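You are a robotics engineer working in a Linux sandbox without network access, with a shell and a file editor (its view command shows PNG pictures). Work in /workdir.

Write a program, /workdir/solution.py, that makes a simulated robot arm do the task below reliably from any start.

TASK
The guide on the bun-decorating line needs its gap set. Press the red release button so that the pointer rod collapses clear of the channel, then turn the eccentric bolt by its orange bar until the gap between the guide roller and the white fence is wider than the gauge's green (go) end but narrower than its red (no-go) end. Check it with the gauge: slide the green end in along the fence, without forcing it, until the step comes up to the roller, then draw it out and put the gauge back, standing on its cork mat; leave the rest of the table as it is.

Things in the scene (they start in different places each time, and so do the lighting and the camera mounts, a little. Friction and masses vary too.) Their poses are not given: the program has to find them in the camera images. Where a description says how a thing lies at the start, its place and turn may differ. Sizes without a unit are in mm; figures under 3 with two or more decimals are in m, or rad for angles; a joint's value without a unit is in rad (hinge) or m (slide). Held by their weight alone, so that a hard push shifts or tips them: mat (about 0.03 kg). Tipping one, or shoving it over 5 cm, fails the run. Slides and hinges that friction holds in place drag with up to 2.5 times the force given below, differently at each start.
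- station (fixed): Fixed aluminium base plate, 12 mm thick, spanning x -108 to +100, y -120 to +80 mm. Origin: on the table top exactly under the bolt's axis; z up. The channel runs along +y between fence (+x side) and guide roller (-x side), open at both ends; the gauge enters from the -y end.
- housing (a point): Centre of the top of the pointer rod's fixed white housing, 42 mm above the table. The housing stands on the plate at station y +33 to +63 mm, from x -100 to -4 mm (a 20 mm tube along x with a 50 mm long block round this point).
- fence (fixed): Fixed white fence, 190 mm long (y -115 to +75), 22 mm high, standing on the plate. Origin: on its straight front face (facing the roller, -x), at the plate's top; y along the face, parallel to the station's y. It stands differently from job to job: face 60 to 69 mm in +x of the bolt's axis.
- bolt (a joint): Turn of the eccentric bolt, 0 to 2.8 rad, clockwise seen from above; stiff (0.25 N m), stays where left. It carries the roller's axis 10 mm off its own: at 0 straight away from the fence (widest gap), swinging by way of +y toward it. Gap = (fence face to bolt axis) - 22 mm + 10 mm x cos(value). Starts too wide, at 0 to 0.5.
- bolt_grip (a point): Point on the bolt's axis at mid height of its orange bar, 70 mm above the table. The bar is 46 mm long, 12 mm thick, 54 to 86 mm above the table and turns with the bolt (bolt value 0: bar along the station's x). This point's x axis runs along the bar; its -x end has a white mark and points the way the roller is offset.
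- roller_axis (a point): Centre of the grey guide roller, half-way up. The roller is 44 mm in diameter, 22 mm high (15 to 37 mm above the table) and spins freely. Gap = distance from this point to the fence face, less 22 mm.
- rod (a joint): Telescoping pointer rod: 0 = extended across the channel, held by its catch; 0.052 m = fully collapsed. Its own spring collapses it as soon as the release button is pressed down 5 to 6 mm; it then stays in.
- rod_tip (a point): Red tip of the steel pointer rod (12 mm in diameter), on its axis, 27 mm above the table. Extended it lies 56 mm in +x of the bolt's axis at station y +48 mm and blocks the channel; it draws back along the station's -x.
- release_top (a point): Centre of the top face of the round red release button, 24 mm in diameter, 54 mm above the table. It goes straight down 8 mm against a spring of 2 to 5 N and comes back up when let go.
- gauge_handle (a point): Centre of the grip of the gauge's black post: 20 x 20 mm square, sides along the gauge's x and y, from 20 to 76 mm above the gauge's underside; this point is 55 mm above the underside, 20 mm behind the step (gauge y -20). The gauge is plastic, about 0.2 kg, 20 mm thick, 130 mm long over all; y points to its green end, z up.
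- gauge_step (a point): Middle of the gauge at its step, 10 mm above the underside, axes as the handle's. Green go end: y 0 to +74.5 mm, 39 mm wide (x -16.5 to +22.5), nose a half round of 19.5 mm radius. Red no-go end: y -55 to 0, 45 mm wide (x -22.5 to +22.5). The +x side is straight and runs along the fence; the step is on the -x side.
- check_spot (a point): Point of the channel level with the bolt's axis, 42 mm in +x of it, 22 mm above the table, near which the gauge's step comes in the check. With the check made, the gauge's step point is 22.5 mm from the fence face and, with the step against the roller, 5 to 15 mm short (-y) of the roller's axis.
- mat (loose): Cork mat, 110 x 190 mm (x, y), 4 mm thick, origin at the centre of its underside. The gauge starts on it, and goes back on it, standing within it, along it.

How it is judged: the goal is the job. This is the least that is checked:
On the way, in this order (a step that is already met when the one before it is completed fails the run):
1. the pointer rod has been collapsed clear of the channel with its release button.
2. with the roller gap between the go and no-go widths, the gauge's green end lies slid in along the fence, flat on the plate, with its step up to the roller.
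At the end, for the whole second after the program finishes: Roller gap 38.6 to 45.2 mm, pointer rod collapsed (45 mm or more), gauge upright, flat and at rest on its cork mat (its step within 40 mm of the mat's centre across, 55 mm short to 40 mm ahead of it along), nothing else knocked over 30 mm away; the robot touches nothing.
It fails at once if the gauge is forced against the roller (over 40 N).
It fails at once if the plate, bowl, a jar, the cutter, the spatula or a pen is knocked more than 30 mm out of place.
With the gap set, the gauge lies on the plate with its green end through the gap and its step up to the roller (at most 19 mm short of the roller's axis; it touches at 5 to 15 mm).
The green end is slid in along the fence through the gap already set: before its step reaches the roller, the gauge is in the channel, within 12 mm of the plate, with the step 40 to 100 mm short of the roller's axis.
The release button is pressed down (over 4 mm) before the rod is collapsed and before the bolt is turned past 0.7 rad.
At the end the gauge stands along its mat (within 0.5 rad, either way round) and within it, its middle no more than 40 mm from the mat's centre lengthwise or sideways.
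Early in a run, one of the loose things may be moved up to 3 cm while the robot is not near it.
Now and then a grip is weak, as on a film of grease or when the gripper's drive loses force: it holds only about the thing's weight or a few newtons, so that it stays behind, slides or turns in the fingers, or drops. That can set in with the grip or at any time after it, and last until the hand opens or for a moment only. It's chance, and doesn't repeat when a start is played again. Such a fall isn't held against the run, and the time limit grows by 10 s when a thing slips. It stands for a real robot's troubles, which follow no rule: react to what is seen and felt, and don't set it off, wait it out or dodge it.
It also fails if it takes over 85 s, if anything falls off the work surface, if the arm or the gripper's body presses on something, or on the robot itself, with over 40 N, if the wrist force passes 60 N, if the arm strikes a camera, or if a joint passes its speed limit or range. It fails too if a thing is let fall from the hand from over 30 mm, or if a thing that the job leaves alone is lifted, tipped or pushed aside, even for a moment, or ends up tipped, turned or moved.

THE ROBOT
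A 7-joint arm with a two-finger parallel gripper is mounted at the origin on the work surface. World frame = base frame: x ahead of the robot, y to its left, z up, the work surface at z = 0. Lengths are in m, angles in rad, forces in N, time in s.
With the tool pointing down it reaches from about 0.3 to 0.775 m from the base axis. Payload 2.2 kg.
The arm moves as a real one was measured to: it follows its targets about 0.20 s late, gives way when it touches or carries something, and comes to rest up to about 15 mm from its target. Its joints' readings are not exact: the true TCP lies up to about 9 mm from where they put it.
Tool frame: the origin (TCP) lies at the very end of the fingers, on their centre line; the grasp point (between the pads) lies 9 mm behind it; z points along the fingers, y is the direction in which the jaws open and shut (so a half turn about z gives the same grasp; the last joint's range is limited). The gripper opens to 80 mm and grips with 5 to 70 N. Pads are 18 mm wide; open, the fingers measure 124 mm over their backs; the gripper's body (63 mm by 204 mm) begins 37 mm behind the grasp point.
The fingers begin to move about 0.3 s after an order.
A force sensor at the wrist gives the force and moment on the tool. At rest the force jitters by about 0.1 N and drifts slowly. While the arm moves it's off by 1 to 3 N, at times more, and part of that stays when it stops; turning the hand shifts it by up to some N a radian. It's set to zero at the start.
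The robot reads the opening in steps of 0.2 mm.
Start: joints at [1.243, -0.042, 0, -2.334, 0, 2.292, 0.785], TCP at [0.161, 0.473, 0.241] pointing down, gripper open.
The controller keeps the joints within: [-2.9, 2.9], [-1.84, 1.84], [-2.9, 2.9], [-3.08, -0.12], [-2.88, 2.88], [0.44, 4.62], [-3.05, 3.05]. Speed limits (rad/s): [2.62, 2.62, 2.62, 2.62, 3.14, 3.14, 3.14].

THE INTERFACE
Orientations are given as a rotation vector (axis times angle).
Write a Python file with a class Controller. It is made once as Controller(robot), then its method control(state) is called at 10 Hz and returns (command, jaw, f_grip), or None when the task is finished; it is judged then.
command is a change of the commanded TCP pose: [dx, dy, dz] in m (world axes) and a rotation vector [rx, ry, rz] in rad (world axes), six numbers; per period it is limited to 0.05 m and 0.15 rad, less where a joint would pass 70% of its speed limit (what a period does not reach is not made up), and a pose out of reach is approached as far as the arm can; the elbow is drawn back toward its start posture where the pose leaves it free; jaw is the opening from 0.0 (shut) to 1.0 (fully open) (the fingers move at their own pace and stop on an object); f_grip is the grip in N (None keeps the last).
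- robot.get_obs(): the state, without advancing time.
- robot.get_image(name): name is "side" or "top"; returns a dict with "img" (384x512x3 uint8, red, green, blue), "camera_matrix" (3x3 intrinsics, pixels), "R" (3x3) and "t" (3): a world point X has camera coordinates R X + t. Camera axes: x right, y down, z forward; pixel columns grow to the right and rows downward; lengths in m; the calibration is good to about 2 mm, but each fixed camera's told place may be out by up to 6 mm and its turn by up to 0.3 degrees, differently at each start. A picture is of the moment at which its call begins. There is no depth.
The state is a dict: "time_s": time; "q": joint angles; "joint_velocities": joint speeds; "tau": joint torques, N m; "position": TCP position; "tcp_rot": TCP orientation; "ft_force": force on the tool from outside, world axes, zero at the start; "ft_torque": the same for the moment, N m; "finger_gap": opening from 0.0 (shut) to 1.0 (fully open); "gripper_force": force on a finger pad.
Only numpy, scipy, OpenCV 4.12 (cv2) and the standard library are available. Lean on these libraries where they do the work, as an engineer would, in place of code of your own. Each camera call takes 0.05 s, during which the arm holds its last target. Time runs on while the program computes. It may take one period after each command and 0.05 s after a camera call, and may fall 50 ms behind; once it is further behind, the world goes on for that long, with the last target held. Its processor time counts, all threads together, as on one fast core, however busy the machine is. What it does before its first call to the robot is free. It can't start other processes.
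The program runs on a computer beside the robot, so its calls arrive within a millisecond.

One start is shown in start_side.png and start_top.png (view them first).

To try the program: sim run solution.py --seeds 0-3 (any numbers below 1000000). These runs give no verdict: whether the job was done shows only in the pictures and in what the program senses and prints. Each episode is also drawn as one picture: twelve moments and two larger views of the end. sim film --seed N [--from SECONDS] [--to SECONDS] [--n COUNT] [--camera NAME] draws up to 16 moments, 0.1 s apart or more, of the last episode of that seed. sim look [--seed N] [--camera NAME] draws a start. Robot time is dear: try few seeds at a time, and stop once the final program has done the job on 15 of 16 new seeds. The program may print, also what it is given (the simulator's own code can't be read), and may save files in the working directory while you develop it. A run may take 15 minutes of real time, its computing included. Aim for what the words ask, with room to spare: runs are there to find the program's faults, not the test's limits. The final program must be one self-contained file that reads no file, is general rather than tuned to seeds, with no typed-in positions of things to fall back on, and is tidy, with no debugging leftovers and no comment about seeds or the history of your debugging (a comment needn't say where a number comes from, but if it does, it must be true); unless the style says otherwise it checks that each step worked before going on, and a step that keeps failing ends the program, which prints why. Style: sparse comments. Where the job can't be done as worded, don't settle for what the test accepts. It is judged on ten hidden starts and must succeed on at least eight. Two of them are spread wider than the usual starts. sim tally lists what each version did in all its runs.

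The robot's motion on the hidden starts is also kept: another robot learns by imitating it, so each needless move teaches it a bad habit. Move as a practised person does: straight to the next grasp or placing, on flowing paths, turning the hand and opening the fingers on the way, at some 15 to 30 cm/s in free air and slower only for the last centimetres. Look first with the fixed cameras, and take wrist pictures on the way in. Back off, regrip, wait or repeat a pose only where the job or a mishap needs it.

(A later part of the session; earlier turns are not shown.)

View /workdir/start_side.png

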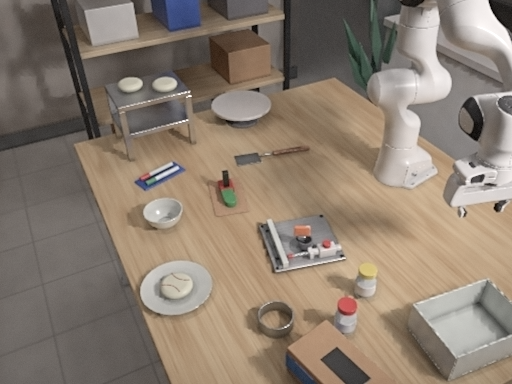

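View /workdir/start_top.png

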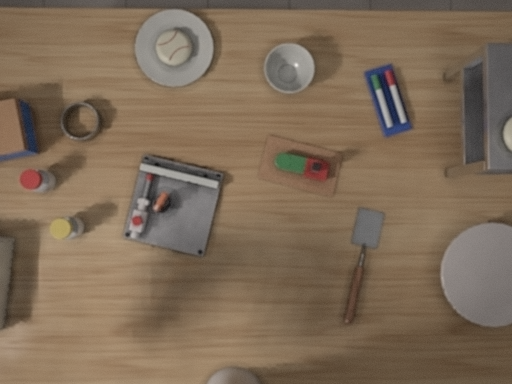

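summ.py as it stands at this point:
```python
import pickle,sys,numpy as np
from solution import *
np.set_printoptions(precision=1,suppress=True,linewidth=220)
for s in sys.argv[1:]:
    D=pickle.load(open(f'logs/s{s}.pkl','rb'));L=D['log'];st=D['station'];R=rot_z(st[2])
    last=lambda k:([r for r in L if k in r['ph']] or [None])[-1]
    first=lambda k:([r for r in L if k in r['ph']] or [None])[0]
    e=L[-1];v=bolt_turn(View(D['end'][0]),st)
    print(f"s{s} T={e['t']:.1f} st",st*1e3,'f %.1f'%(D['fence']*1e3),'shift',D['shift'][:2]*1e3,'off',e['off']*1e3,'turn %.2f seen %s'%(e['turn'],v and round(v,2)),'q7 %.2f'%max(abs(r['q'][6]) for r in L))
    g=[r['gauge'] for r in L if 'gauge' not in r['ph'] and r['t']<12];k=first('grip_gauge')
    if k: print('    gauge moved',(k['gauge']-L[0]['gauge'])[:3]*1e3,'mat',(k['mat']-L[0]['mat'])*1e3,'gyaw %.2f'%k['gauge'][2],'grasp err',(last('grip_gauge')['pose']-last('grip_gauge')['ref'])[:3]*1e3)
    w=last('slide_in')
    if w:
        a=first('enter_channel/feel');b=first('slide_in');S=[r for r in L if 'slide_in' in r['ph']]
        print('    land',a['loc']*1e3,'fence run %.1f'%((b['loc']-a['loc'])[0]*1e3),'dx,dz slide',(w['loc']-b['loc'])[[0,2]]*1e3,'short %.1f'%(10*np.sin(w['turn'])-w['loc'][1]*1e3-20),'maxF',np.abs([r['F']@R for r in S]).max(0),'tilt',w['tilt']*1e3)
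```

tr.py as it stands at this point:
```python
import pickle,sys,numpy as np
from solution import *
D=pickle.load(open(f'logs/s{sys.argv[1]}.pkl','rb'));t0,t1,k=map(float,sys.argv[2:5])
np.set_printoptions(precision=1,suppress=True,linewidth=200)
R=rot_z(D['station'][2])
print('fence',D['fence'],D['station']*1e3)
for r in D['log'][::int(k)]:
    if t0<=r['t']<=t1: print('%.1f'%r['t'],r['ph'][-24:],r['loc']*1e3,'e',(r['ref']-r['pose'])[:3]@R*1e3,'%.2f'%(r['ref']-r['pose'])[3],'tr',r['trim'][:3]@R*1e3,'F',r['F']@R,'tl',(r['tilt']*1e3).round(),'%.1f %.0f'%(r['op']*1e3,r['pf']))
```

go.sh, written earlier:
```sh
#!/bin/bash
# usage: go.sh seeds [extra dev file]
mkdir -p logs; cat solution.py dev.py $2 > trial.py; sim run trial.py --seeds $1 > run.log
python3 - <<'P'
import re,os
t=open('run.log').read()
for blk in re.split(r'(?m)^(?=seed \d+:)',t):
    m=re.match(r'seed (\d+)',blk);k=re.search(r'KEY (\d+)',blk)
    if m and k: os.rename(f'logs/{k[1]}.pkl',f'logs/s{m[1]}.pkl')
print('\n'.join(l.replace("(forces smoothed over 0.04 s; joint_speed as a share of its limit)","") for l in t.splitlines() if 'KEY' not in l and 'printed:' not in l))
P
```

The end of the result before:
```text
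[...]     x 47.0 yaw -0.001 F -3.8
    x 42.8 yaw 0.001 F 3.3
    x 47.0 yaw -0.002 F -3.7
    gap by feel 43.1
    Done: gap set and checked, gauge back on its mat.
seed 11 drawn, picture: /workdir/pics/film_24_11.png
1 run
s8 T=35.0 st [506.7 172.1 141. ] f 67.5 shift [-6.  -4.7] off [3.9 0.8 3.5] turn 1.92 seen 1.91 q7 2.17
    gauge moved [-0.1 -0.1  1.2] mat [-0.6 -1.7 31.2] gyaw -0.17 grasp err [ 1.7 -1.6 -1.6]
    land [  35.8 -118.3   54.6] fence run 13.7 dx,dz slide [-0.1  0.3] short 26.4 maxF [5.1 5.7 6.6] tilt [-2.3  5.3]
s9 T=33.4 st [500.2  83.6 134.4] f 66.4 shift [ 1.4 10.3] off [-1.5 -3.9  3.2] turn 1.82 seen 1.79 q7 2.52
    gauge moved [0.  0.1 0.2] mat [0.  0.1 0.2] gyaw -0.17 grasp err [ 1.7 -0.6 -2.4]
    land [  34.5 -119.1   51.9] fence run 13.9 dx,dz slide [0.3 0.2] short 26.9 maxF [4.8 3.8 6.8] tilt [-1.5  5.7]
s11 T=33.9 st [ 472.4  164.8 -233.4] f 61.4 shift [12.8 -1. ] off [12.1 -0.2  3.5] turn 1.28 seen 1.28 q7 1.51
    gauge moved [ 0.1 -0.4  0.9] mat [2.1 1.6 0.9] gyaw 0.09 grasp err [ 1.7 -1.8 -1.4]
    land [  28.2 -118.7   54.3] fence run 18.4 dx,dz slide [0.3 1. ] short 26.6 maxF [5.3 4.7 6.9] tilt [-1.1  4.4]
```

```bash
cd /workdir; cat > faultbase.py <<'E'

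_B2=Controller
class Controller(_B2):
    done=None
    def survey(s):
        super().survey(); s.fired={}
        s.fence+=F.get('fence',0); s.offset=s.offset+F.get('off',0)
    def control(s,st):
        out=super().control(st)
        if out is None: return out
        c,j,g=out; r=s.log[-1]; t=r['t']
        if F.get('bar') and 'turn_bar/swivel' in r['ph'] and 'bar' not in s.fired: s.fired['bar']=t
        if 'bar' in s.fired and s.fired['bar']>0:
            if j>0: s.fired['bar']=-1
            elif t>s.fired['bar']+.5: g=5
        for k,(ph,cond) in enumerate(F.get('drops',[])):
            if k not in s.fired and ph in r['ph'] and cond(r['loc']*1e3): s.fired[k]=t; print('inject drop',round(t,1),(r['loc']*1e3).round())
            if k in s.fired and t<s.fired[k]+.35: j=max(j,.4)
        return c,j,g
E
mk(){ (echo; echo "F=$2"; cat faultbase.py) > $1; }
mk fa.py "dict(bar=1,off=np.array([.024,0,0]),drops=[('enter_channel/set_down/hop',lambda p:p[1]>-265)])"
mk fb.py "dict(fence=.0045,drops=[])"
mk fc.py "dict(drops=[('enter_channel/set_down/hop',lambda p:p[1]>-175),('put_back/set_down/hop',lambda p:p[1]<-45)])"
./go.sh 3 fa.py; ./go.sh 4 fb.py; ./go.sh 7 fc.py; python3 summ.py 3 4 7
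```

```text
seed 3: ran (44.33 s, 0.12 s of it while the program computed)
  peaks : {'wrist_N': 18.5, 'joint_speed': 0.52}
    The rod is still out; pressing again.
    The grip on the bar gave way; gripping again.
    inject drop 19.2 [ -25. -249.   89.]
    Mishap: the post is not between the pads.
    Done: gap set and checked, gauge back on its mat.
seed 3 drawn, picture: /workdir/pics/film_25_3.png
1 run
seed 4: ran (41.56 s, 0.06 s of it while the program computed)
  peaks : {'wrist_N': 18.1, 'joint_speed': 0.5}
    The green end does not enter the gap; widening it.
    Done: gap set and checked, gauge back on its mat.
seed 4 drawn, picture: /workdir/pics/film_26_4.png
1 run
seed 7: ran (39.43 s, 0.23 s of it while the program computed)
  peaks : {'wrist_N': 19.31, 'joint_speed': 0.51}
    inject drop 14.3 [  30. -171.   92.]
    Mishap: the post is not between the pads.
    inject drop 27.2 [ 42. -45.  57.]
    Mishap: the post is not between the pads.
    Done: gap set and checked, gauge back on its mat.
seed 7 drawn, picture: /workdir/pics/film_27_7.png
1 run
s3 T=42.9 st [534.6  45.1  39.2] f 61.4 shift [-2.1  3.6] off [ 6.3 -0.1  3.3] turn 1.30 seen 1.24 q7 2.02
    gauge moved [ 0.1 -0.1 -1.7] mat [-1.8 -0.  28.3] gyaw 0.14 grasp err [ 3.1 -1.5 -3.4]
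    land [  30.2 -118.    51.5] fence run 13.9 dx,dz slide [-0.   0.3] short 9.1 maxF [5.1 4.4 6.5] tilt [-3.2 -3.1]
s4 T=40.1 st [ 514.6  177.4 -214.6] f 66.4 shift [7. 5.] off [ 8.9 -0.9  3.8] turn 1.83 seen 1.82 q7 1.41
    gauge moved [ 0.1  0.3 -1.6] mat [ 0.1  0.2 -1.6] gyaw -0.06 grasp err [ 1.8 -0.7 -3.5]
    land [  40.  -118.3   54.2] fence run 7.9 dx,dz slide [ 0.3 -1.3] short 13.3 maxF [6.2 5.  7.2] tilt [-0.3  5.3]
s7 T=38.0 st [ 522.1  149.1 -134. ] f 62.5 shift [5.1 4.8] off [6.9 0.8 3.7] turn 1.40 seen 1.37 q7 2.75
    gauge moved [-0.2  0.1 -6.2] mat [-0.2  0.2 23.8] gyaw -0.11 grasp err [ 1.5  0.5 -1.9]
    land [  30.5 -118.3   56.7] fence run 11.9 dx,dz slide [0.2 0.1] short 9.5 maxF [5.9 4.6 7.2] tilt [-3.1  6.2]
```

```bash
cd /workdir; sim film --seed 7 --from 13.5 --to 36 --n 16 --camera side; python3 tr.py 7 14 38 3 | cut -c1-150; python3 - <<'E'
import pickle,numpy as np
np.set_printoptions(precision=3,suppress=True)
for s in (3,7):
    L=pickle.load(open(f'logs/s{s}.pkl','rb'))['log'];p=None
    for r in L:
        if p is None or (r['gauge']!=p).any(): print(s,round(r['t'],1),r['gauge'],r['mat']);p=r['gauge']
E
sim tally | tail -8
```

```text
picture: /workdir/pics/part_0_7.png
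fence 0.06246404352828254 [ 522.1  149.1 -134. ]
14.2 nnel/set_down/hop/follow [  32.4 -194.8   91.7] e [-1.6 55.1  1.3] -0.01 tr [-0.1 -1.6  1.2] F [-1.   0.9 -1.7] tl [2. 4.] 19.6 45
14.5 nnel/set_down/hop/follow [  25.6 -136.7   91.9] e [ 4.3 18.2 -2.5] -0.01 tr [ 1.7 -2.   1.2] F [-0.4  0.7 -2.5] tl [1. 3.] 19.6 45
14.8 recover/feel [  30.2 -119.5   89.9] e [-3.1 -2.1 -6.1] 0.00 tr [-0.5 -0.3  0.3] F [0.3 0.6 1. ] tl [ 2. -1.] 31.2 0
15.1 recover/feel [  29.7 -120.8   82.9] e [ -2.6  -0.8 -11.1] 0.00 tr [-1.6 -0.9  1.2] F [-0.1 -0.3  1.3] tl [2. 6.] 25.9 0
15.4 recover/open/wait [  31.1 -121.5   81.6] e [-4.  -0.1 -0. ] 0.00 tr [-3.5 -0.9 -0. ] F [-1.1 -0.8  5.6] tl [ 1. -0.] 18.5 45
15.7 recover/open/wait [  28.4 -121.4   79.8] e [-1.3 -0.2  1.8] 0.00 tr [-4.8 -0.9  0.4] F [-0.5 -0.2  0.7] tl [0. 5.] 34.1 0
16.0 recover/hop/follow [  27.1 -121.2   79.5] e [-0.  -0.4 27.2] 0.00 tr [-2.7 -0.7  1.3] F [-0.3 -0.   0.3] tl [-0.  6.] 53.9 0
16.3 recover/hop/follow [  28.5 -122.   107.5] e [-4.3  6.6 52.2] 0.03 tr [-1.2 -0.1  1. ] F [ 0.   0.7 -0.6] tl [-2. -3.] 54.0 0
16.6 recover/hop/follow [  25.3 -116.5  162.4] e [-20.   42.3   3.9] 0.09 tr [-0.9  0.9 -0. ] F [ 0.5 -0.8  2.3] tl [-5. -7.] 54.0 0
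16.9 recover/hop/follow [  2.3 -67.4 167.3] e [-30.9  66.7  -1. ] 0.12 tr [-0.3 -0.3 -0.7] F [ 0.2 -0.7  0.3] tl [-2. -2.] 54.0 0
17.2 recover/hop/follow [-31.8   6.2 164.2] e [-30.9  66.9   2. ] 0.12 tr [ 0.5 -1.1  0.6] F [ 0.1 -0.8  1.8] tl [3. 5.] 54.0 0
17.5 recover/hop/follow [-68.   76.1 167.8] e [-13.9  38.7  -1.5] 0.09 tr [ 1.4 -0.8 -0.1] F [-0.9 -0.1 -0.1] tl [ 3. -4.] 54.0 0
17.8 recover/hop/follow [-81.4 115.7 165.7] e [-3.4  5.5  0.6] 0.03 tr [ 1.7 -0.9 -0.4] F [-0.4  1.   0.4] tl [2. 4.] 54.0 0
18.2 ach_for_gauge/hop/follow [-82.3 121.2 164. ] e [  1.9 -10.3   0.5] -0.03 tr [ 0.3 -0.8  0.6] F [-0.5  0.1  0.8] tl [2. 7.] 54.0 0
18.5 ach_for_gauge/hop/follow [-77.6 107.1 163.3] e [ 18.  -45.4  -7.5] -0.10 tr [-0.6 -0.1  0.6] F [-0.7  1.   1.2] tl [-2. -1.] 54.0 0
18.8 ach_for_gauge/hop/follow [-57.7  56.7 156. ] e [ 31.  -72.3 -13.9] -0.12 tr [-0.2  0.3 -0.1] F [0.5 1.5 2.1] tl [-2. -1.] 54.0 0
19.1 ach_for_gauge/hop/follow [-25.5 -24.6 144.8] e [ 28.3 -60.7 -14.9] -0.11 tr [-0.   1.4 -0.8] F [ 1.4 -1.   0.3] tl [-0. -1.] 54.0 0
19.4 ach_for_gauge/hop/follow [ -1.3 -90.5 127. ] e [ 17.8 -27.2 -10.8] -0.07 tr [ 1.4  2.2 -0.2] F [-0.6 -1.1  0.2] tl [-2.  5.] 54.0 0
19.7 ach_for_gauge/hop/follow [  18.3 -117.2  115.2] e [ -0.6  -3.  -32.5] -0.01 tr [0.7 1.  0. ] F [ 0.8 -0.1  0.9] tl [-1.  2.] 54.0 0
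20.0 ach_for_gauge/hop/follow [  18.2 -120.7   82.1] e [ -0.5   0.5 -22.3] -0.00 tr [ 0.   0.4 -0.5] F [-0.1 -0.2  0.4] tl [-2.  3.] 54.0 0
20.3 grip_gauge/close/wait [  16.2 -121.5   56.2] e [1.5 1.3 2.5] -0.00 tr [0.6 1.  0.7] F [-0.6  0.   0.1] tl [-4.  6.] 54.0 0
20.7 grip_gauge/close/wait [  19.3 -120.3   56.6] e [-1.7  0.1  2.1] -0.00 tr [0.1 1.1 1.8] F [-0.3  0.2  0.8] tl [-4.  1.] 54.0 0
21.0 grip_gauge/close/wait [  19.2 -119.6   56.6] e [-1.6 -0.6  2.1] -0.00 tr [-0.6  0.9  2.8] F [-0.2  0.2  0.7] tl [-3.  1.] 28.6 0
21.3 nnel/set_down/hop/follow [  19.4 -119.9   57. ] e [-1.7 -0.3 23.6] -0.00 tr [-1.   0.4  2.7] F [-0.3  0.2 -2.6] tl [-2.  0.] 19.6 45
21.6 nnel/set_down/hop/follow [  18.2 -119.3   76.8] e [ 5.9  0.3 16.2] -0.02 tr [-0.9  0.1  3.6] F [-0.3  0.1 -2.8] tl [2. 2.] 19.6 45
21.9 nnel/set_down/hop/follow [  23.8 -117.4   93.7] e [ 5.8 -0.6 -6.5] -0.02 tr [-0.7 -0.6  3.2] F [-0.1 -0.  -1.5] tl [4. 2.] 19.6 45
22.2 nnel/set_down/hop/follow [  26.5 -118.5   84.6] e [  3.1   0.5 -19.9] -0.00 tr [ 0.7 -0.5  2.2] F [-0.2  0.4 -1.5] tl [3. 7.] 19.6 45
22.5 er_channel/set_down/feel [  27.6 -119.8   61.6] e [ 2.   1.8 -3.8] 0.00 tr [1.7 0.4 2.9] F [0. 0. 0.] tl [2. 8.] 19.6 45
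22.8 enter_channel/feel [  30.5 -118.3   56.7] e [1.6 0.3 0. ] -0.00 tr [1.4 0.6 0.2] F [-0.5  0.2  3.5] tl [2. 2.] 19.6 45
23.1 enter_channel/feel [  33.1 -117.6   56.7] e [ 6.5 -0.4 -0. ] -0.00 tr [0.8 0.5 1.1] F [-0.9  0.3  3.8] tl [ 2. -2.] 19.6 45
23.4 enter_channel/feel [  39.8 -117.4   56.8] e [ 7.2 -0.6 -0.1] -0.00 tr [0.7 0.1 1.2] F [-1.1  0.3  3.3] tl [ 2. -0.] 19.6 45
23.7 slide_in/line/follow [  42.4 -117.5   57.1] e [-0.  -0.3 -0.4] -0.01 tr [-0.9 -0.1  2.3] F [-5.4  0.   5.5] tl [-1. 12.] 19.6 45
24.0 slide_in/line/follow [  42.3 -117.6   57.1] e [ 0.1  7.3 -0.4] -0.01 tr [-2.6 -0.2  4.8] F [-4.3 -0.9  7.1] tl [-2. 16.] 19.6 45
24.3 slide_in/line/follow [  41.8 -112.    57.3] e [ 0.5 23.2 -0.6] 0.00 tr [-0.9  0.8  3.5] F [ 0.3 -0.2  1.5] tl [-2. 14.] 19.6 45
24.6 slide_in/line/follow [ 39.  -86.7  57. ] e [ 3.4 26.  -0.3] -0.00 tr [0.8 0.6 0.9] F [-0.3  0.1  1.5] tl [ 0. 10.] 19.6 45
24.9 slide_in/line/follow [ 42.1 -59.8  56.9] e [ 0.3 21.3 -0.2] -0.00 tr [1.5 0.3 1.2] F [-2.4 -1.3  5.8] tl [ 1. -1.] 19.8 45
25.2 slide_in/line/follow [ 42.3 -38.8  57. ] e [ 0.1 10.4 -0.3] -0.00 tr [2.1 0.8 1.5] F [-1.6 -0.4  3.5] tl [1. 0.] 19.6 45
25.5 slide_in/feel [ 42.5 -29.   57.1] e [-0.2  5.  -0.4] 0.00 tr [2.6 1.  2.4] F [-2.  -0.8  4.3] tl [0. 3.] 19.6 45
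25.8 slide_in/feel [ 42.6 -25.5  57.1] e [-0.2  6.9 -0.4] 0.00 tr [2.6 1.6 2.8] F [-2.4 -0.8  3.5] tl [1. 4.] 19.6 45
26.1 slide_in/feel [ 42.5 -19.8  57.1] e [-0.2  6.6 -0.4] 0.00 tr [2.7 2.  2.9] F [-2.2 -2.8  3.9] tl [-0.  4.] 19.6 45
26.4 slide_in/wait [ 42.5 -19.5  57.2] e [-0.2 -0.2 -0.5] 0.00 tr [ 2.6 -1.1  3.6] F [-2.4 -4.5  3.7] tl [-3.  6.] 19.6 45
26.7 back/set_down/hop/follow [ 42.6 -19.7  57.2] e [-0.  -4.2  0.1] 0.00 tr [-0. -0. -0.] F [-3.4 -1.6  4. ] tl [-3.  6.] 19.6 45
27.0 back/set_down/hop/follow [ 42.4 -23.2  57. ] e [ -0.2 -35.9   1. ] 0.00 tr [ 0.  -0.7  0.1] F [-0.7  2.2  4.3] tl [ 0. -8.] 19.6 45
27.3 back/set_down/hop/follow [ 42.1 -62.3  56.9] e [ -0.4 -41.5   2.8] 0.00 tr [ 0.  -0.4  0.4] F [-0.6  1.3  2.9] tl [-2. -0.] 19.6 45
27.6 recover/feel [  42.4 -107.8   59. ] e [ 0.  0. -4.] 0.00 tr [0. 0. 0.] F [-0.1 -0.6  2.2] tl [-3.  5.] 25.9 0
27.9 recover/feel [  43.3 -111.8   60.7] e [ -0.8   4.  -17.7] -0.01 tr [-0.8  2.5 -3.1] F [-0.   0.   3.9] tl [-4. -3.] 32.0 0
28.2 recover/open/wait [  39.3 -108.    44. ] e [3.2 0.1 0. ] -0.01 tr [0.7 2.5 0. ] F [-9.4 -2.5 14.6] tl [-4.  6.] 19.6 45
28.5 recover/open/wait [  40.5 -107.7   44.1] e [ 1.9 -0.1 -0.1] -0.01 tr [ 2.   2.5 -0. ] F [-0.3  0.4  3.8] tl [-2.  5.] 25.8 0
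28.8 recover/hop/follow [  43.2 -107.1   44.5] e [-0.8 -0.7 21.5] -0.01 tr [ 1.   1.3 -0. ] F [-0.2  0.4  3.3] tl [-2.  1.] 52.6 0
29.1 recover/hop/follow [  46.3 -106.3   64.8] e [-4.8  0.4 67.7] 0.01 tr [-0.7 -0.1  1.2] F [-0.1  0.6  3.1] tl [-1. -3.] 54.0 0
29.4 recover/hop/follow [  46.9 -104.1  135.7] e [-19.1  26.6  30.3] 0.07 tr [-2.2 -0.3  0.7] F [ 1.1 -0.6  4.8] tl [ 1. -3.] 54.0 0
29.7 recover/hop/follow [ 25.8 -73.  170.9] e [-29.7  60.7  -4.6] 0.12 tr [-0.9 -0.2 -1.4] F [ 0.4 -0.3  4.3] tl [ 4. -7.] 54.0 0
30.0 recover/hop/follow [ -8.5  -5.3 163.7] e [-33.1  70.9   2.6] 0.12 tr [ 0.7 -0.9  0.2] F [-0.1  0.2  3.4] tl [0. 5.] 54.0 0
30.3 recover/hop/follow [-46.9  70.  166.1] e [-22.1  52.1   0.2] 0.10 tr [ 1.1 -0.8  0.3] F [-0.5  0.5  4.3] tl [ 2. -1.] 54.0 0
30.6 recover/hop/follow [-70.5 124.  167.5] e [-7.3 16.3 -1.2] 0.05 tr [ 1.8 -0.8 -0.4] F [0.5 0.5 3.2] tl [3. 1.] 54.0 0
31.1 ach_for_gauge/hop/follow [-75.9 141.2 164. ] e [-0.5 -3.7  1.8] -0.01 tr [ 1.  -1.   0.3] F [0.2 0.1 3.3] tl [1. 6.] 54.0 0
31.4 ach_for_gauge/hop/follow [-72.9 135.8 163.5] e [ 12.5 -31.4  -3.3] -0.07 tr [-0.4 -0.5  0.8] F [-0.5  1.2  3.7] tl [-0.  3.] 54.0 0
31.7 ach_for_gauge/hop/follow [-58.6  99.8 160.3] e [ 31.4 -63.9 -11.5] -0.11 tr [-0.3  0.3  0.1] F [-1.3  0.5  3.2] tl [-2. -2.] 54.0 0
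32.0 ach_for_gauge/hop/follow [-24.8  27.9 150.3] e [ 34.7 -68.6 -14.3] -0.11 tr [-0.2  0.9 -0.5] F [-0.3  0.6  2.4] tl [-1. -1.] 54.0 0
32.3 ach_for_gauge/hop/follow [  7.4 -48.7 135.1] e [ 27.3 -43.2  -8.3] -0.09 tr [ 0.8  2.1 -0.6] F [ 0.1 -0.2  2.1] tl [-1.  2.] 54.0 0
32.6 ach_for_gauge/hop/follow [ 35.8 -92.9 124.3] e [  5.3 -12.1 -21.1] -0.04 tr [0.9 1.5 0.3] F [ 0.  -0.4  3. ] tl [-2.  3.] 54.0 0
32.9 ach_for_gauge/hop/follow [  41.9 -105.2  102.9] e [ -0.8   0.2 -33.3] -0.00 tr [ 0.1  0.6 -0.2] F [-0.2  0.3  3.9] tl [-0.  2.] 54.0 0
33.2 ach_for_gauge/hop/follow [  39.4 -106.1   67.2] e [ 1.7  1.1 -6.9] -0.00 tr [0.4 0.8 0. ] F [-0.1  0.6  2.6] tl [-4.  5.] 54.0 0
33.5 grip_gauge/close/wait [  41.  -105.8   57.3] e [0.1 0.8 3.1] -0.00 tr [0.9 1.3 1.5] F [0.1 0.4 3.3] tl [-4.  3.] 54.0 0
33.8 grip_gauge/close/wait [  42.6 -104.5   58.5] e [-1.5 -0.5  1.9] -0.00 tr [0.3 1.3 2.4] F [-0.1  0.3  3.5] tl [-3. -0.] 38.3 0
34.1 back/set_down/hop/follow [  42.7 -104.8   58.5] e [-1.6 -0.2 11.7] -0.00 tr [-0.4  0.9  2.8] F [-0.1  0.4  2.6] tl [-1. -0.] 19.6 45
34.4 back/set_down/hop/follow [  41.7 -104.5   67.3] e [-0.4 -7.4 25.7] -0.00 tr [-0.7  0.3  3.1] F [-0.4  0.4 -0.2] tl [0. 1.] 19.6 45
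34.7 back/set_down/hop/follow [  42.7 -112.4   93.9] e [  0.1 -42.   -0.9] 0.01 tr [-0.6 -0.5  1.5] F [-0.2  1.3  1.7] tl [ 5. -7.] 19.6 45
35.0 back/set_down/hop/follow [  39.7 -159.5   90.7] e [  5.8 -73.3   2.3] 0.01 tr [0.6 0.  0.7] F [-0.   0.9  1.3] tl [4. 7.] 19.6 45
35.3 back/set_down/hop/follow [  42.5 -240.8   90.4] e [  6.  -79.5   2.6] 0.01 tr [1.  0.9 1. ] F [ 0.3 -0.3  0.4] tl [-3.  4.] 19.6 45
35.6 back/set_down/hop/follow [  45.9 -325.8   92.5] e [  4.8 -58.5   0.5] 0.01 tr [1.5 1.  0.5] F [-0.7  0.5  0.7] tl [-5.  4.] 19.6 45
35.9 back/set_down/hop/follow [  49.8 -388.    88.8] e [  1.8 -19.9   0.7] 0.01 tr [1.3 1.3 1.5] F [-0.3 -0.2  1. ] tl [-2.  8.] 19.6 45
36.2 back/set_down/hop/follow [  49.7 -409.1   85.1] e [  1.8   0.4 -21.8] 0.00 tr [1.3 1.4 2.2] F [-0.  -0.6  1.3] tl [-3.  8.] 19.6 45
36.5 put_back/set_down/feel [  49.5 -406.3   61.4] e [  2.   -2.5 -11.3] 0.00 tr [1.8 0.2 2.3] F [0. 0. 0.] tl [2. 7.] 19.6 45
36.8 put_back/open/wait [  52.3 -408.4   50.6] e [-0.7 -0.3  0. ] 0.00 tr [ 2.  -0.3  0. ] F [-2.   0.8  6.9] tl [-3.  3.] 19.6 45
37.1 put_back/open/wait [  53.  -408.7   50.6] e [-1.4 -0.1 -0. ] 0.00 tr [ 1.3 -0.3  0. ] F [-0.9  0.5  5.7] tl [-1. -0.] 19.6 45
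37.4 put_back/line/follow [  53.  -408.3   50.4] e [-1.4 -0.5 29.4] 0.00 tr [ 0.2 -0.3  0.3] F [-0.1  0.4  2.2] tl [ 0. -1.] 45.1 0
37.7 put_back/line/follow [  55.7 -408.4   77.9] e [-4.1 -0.4 46.6] -0.01 tr [-1.2 -0.2  1.5] F [0.1 0.3 2.5] tl [-1. -2.] 54.0 0
38.0  [  54.6 -407.7  130.1] e [-3.  -1.1 -4.5] -0.00 tr [-2.8 -0.5  1.4] F [0.  0.  4.6] tl [ 0. -8.] 54.0 0
3 0.0 [ 0.49  -0.271  0.143  0.004  0.     0.   ] [ 0.492 -0.263 -0.007]
3 6.9 [ 0.49  -0.271  0.14   0.004  0.     0.   ] [ 0.492 -0.262 -0.01 ]
3 14.5 [ 0.49  -0.271  0.142  0.004  0.     0.   ] [ 0.49  -0.264  0.022]
3 22.9 [ 0.545 -0.107  0.149  0.012  0.115  0.032] [ 0.49  -0.264  0.022]
3 28.7 [ 0.491 -0.274  0.022  0.004  0.     0.   ] [ 0.49  -0.264  0.022]
7 0.0 [ 0.513 -0.244 -0.107  0.004  0.     0.   ] [ 0.521 -0.233 -0.137]
7 4.0 [ 0.513 -0.244 -0.108  0.004  0.     0.   ] [ 0.521 -0.233 -0.138]
7 8.4 [ 0.513 -0.244 -0.113  0.004  0.     0.   ] [ 0.52  -0.233 -0.113]
7 17.9 [ 0.526  0.049 -0.094  0.016  0.031 -0.018] [ 0.52  -0.233 -0.113]
7 30.8 [ 0.549  0.06  -0.116  0.018  0.01   0.042] [ 0.52  -0.233 -0.113]
7 37.2 [ 0.519 -0.243 -0.113  0.004  0.     0.   ] [ 0.52  -0.233 -0.113]
version 4, trial.py: 1 runs, on seeds 2; peak wrist force 20 N, highest fall 0 mm, largest shift of a thing to be left alone 0 mm
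version 5, trial.py: 1 runs, on seeds 2; peak wrist force 20 N, highest fall 0 mm, largest shift of a thing to be left alone 0 mm
version 6, trial.py: 4 runs, on seeds 0-1,5-6; peak wrist force 20 N, highest fall 0 mm, largest shift of a thing to be left alone 0 mm
version 7, trial.py: 3 runs, on seeds 8-9,11; peak wrist force 21 N, highest fall 0 mm, largest shift of a thing to be left alone 0 mm
version 8, trial.py: 1 runs, on seeds 3; peak wrist force 18 N, highest fall 17 mm, largest shift of a thing to be left alone 0 mm
version 9, trial.py: 1 runs, on seeds 4; peak wrist force 18 N, highest fall 0 mm, largest shift of a thing to be left alone 0 mm
version 10, trial.py: 1 runs, on seeds 7; peak wrist force 19 N, highest fall 17 mm, largest shift of a thing to be left alone 0 mm
The program as it stands hasn't run.
```

View /workdir/pics/part_0_7.png

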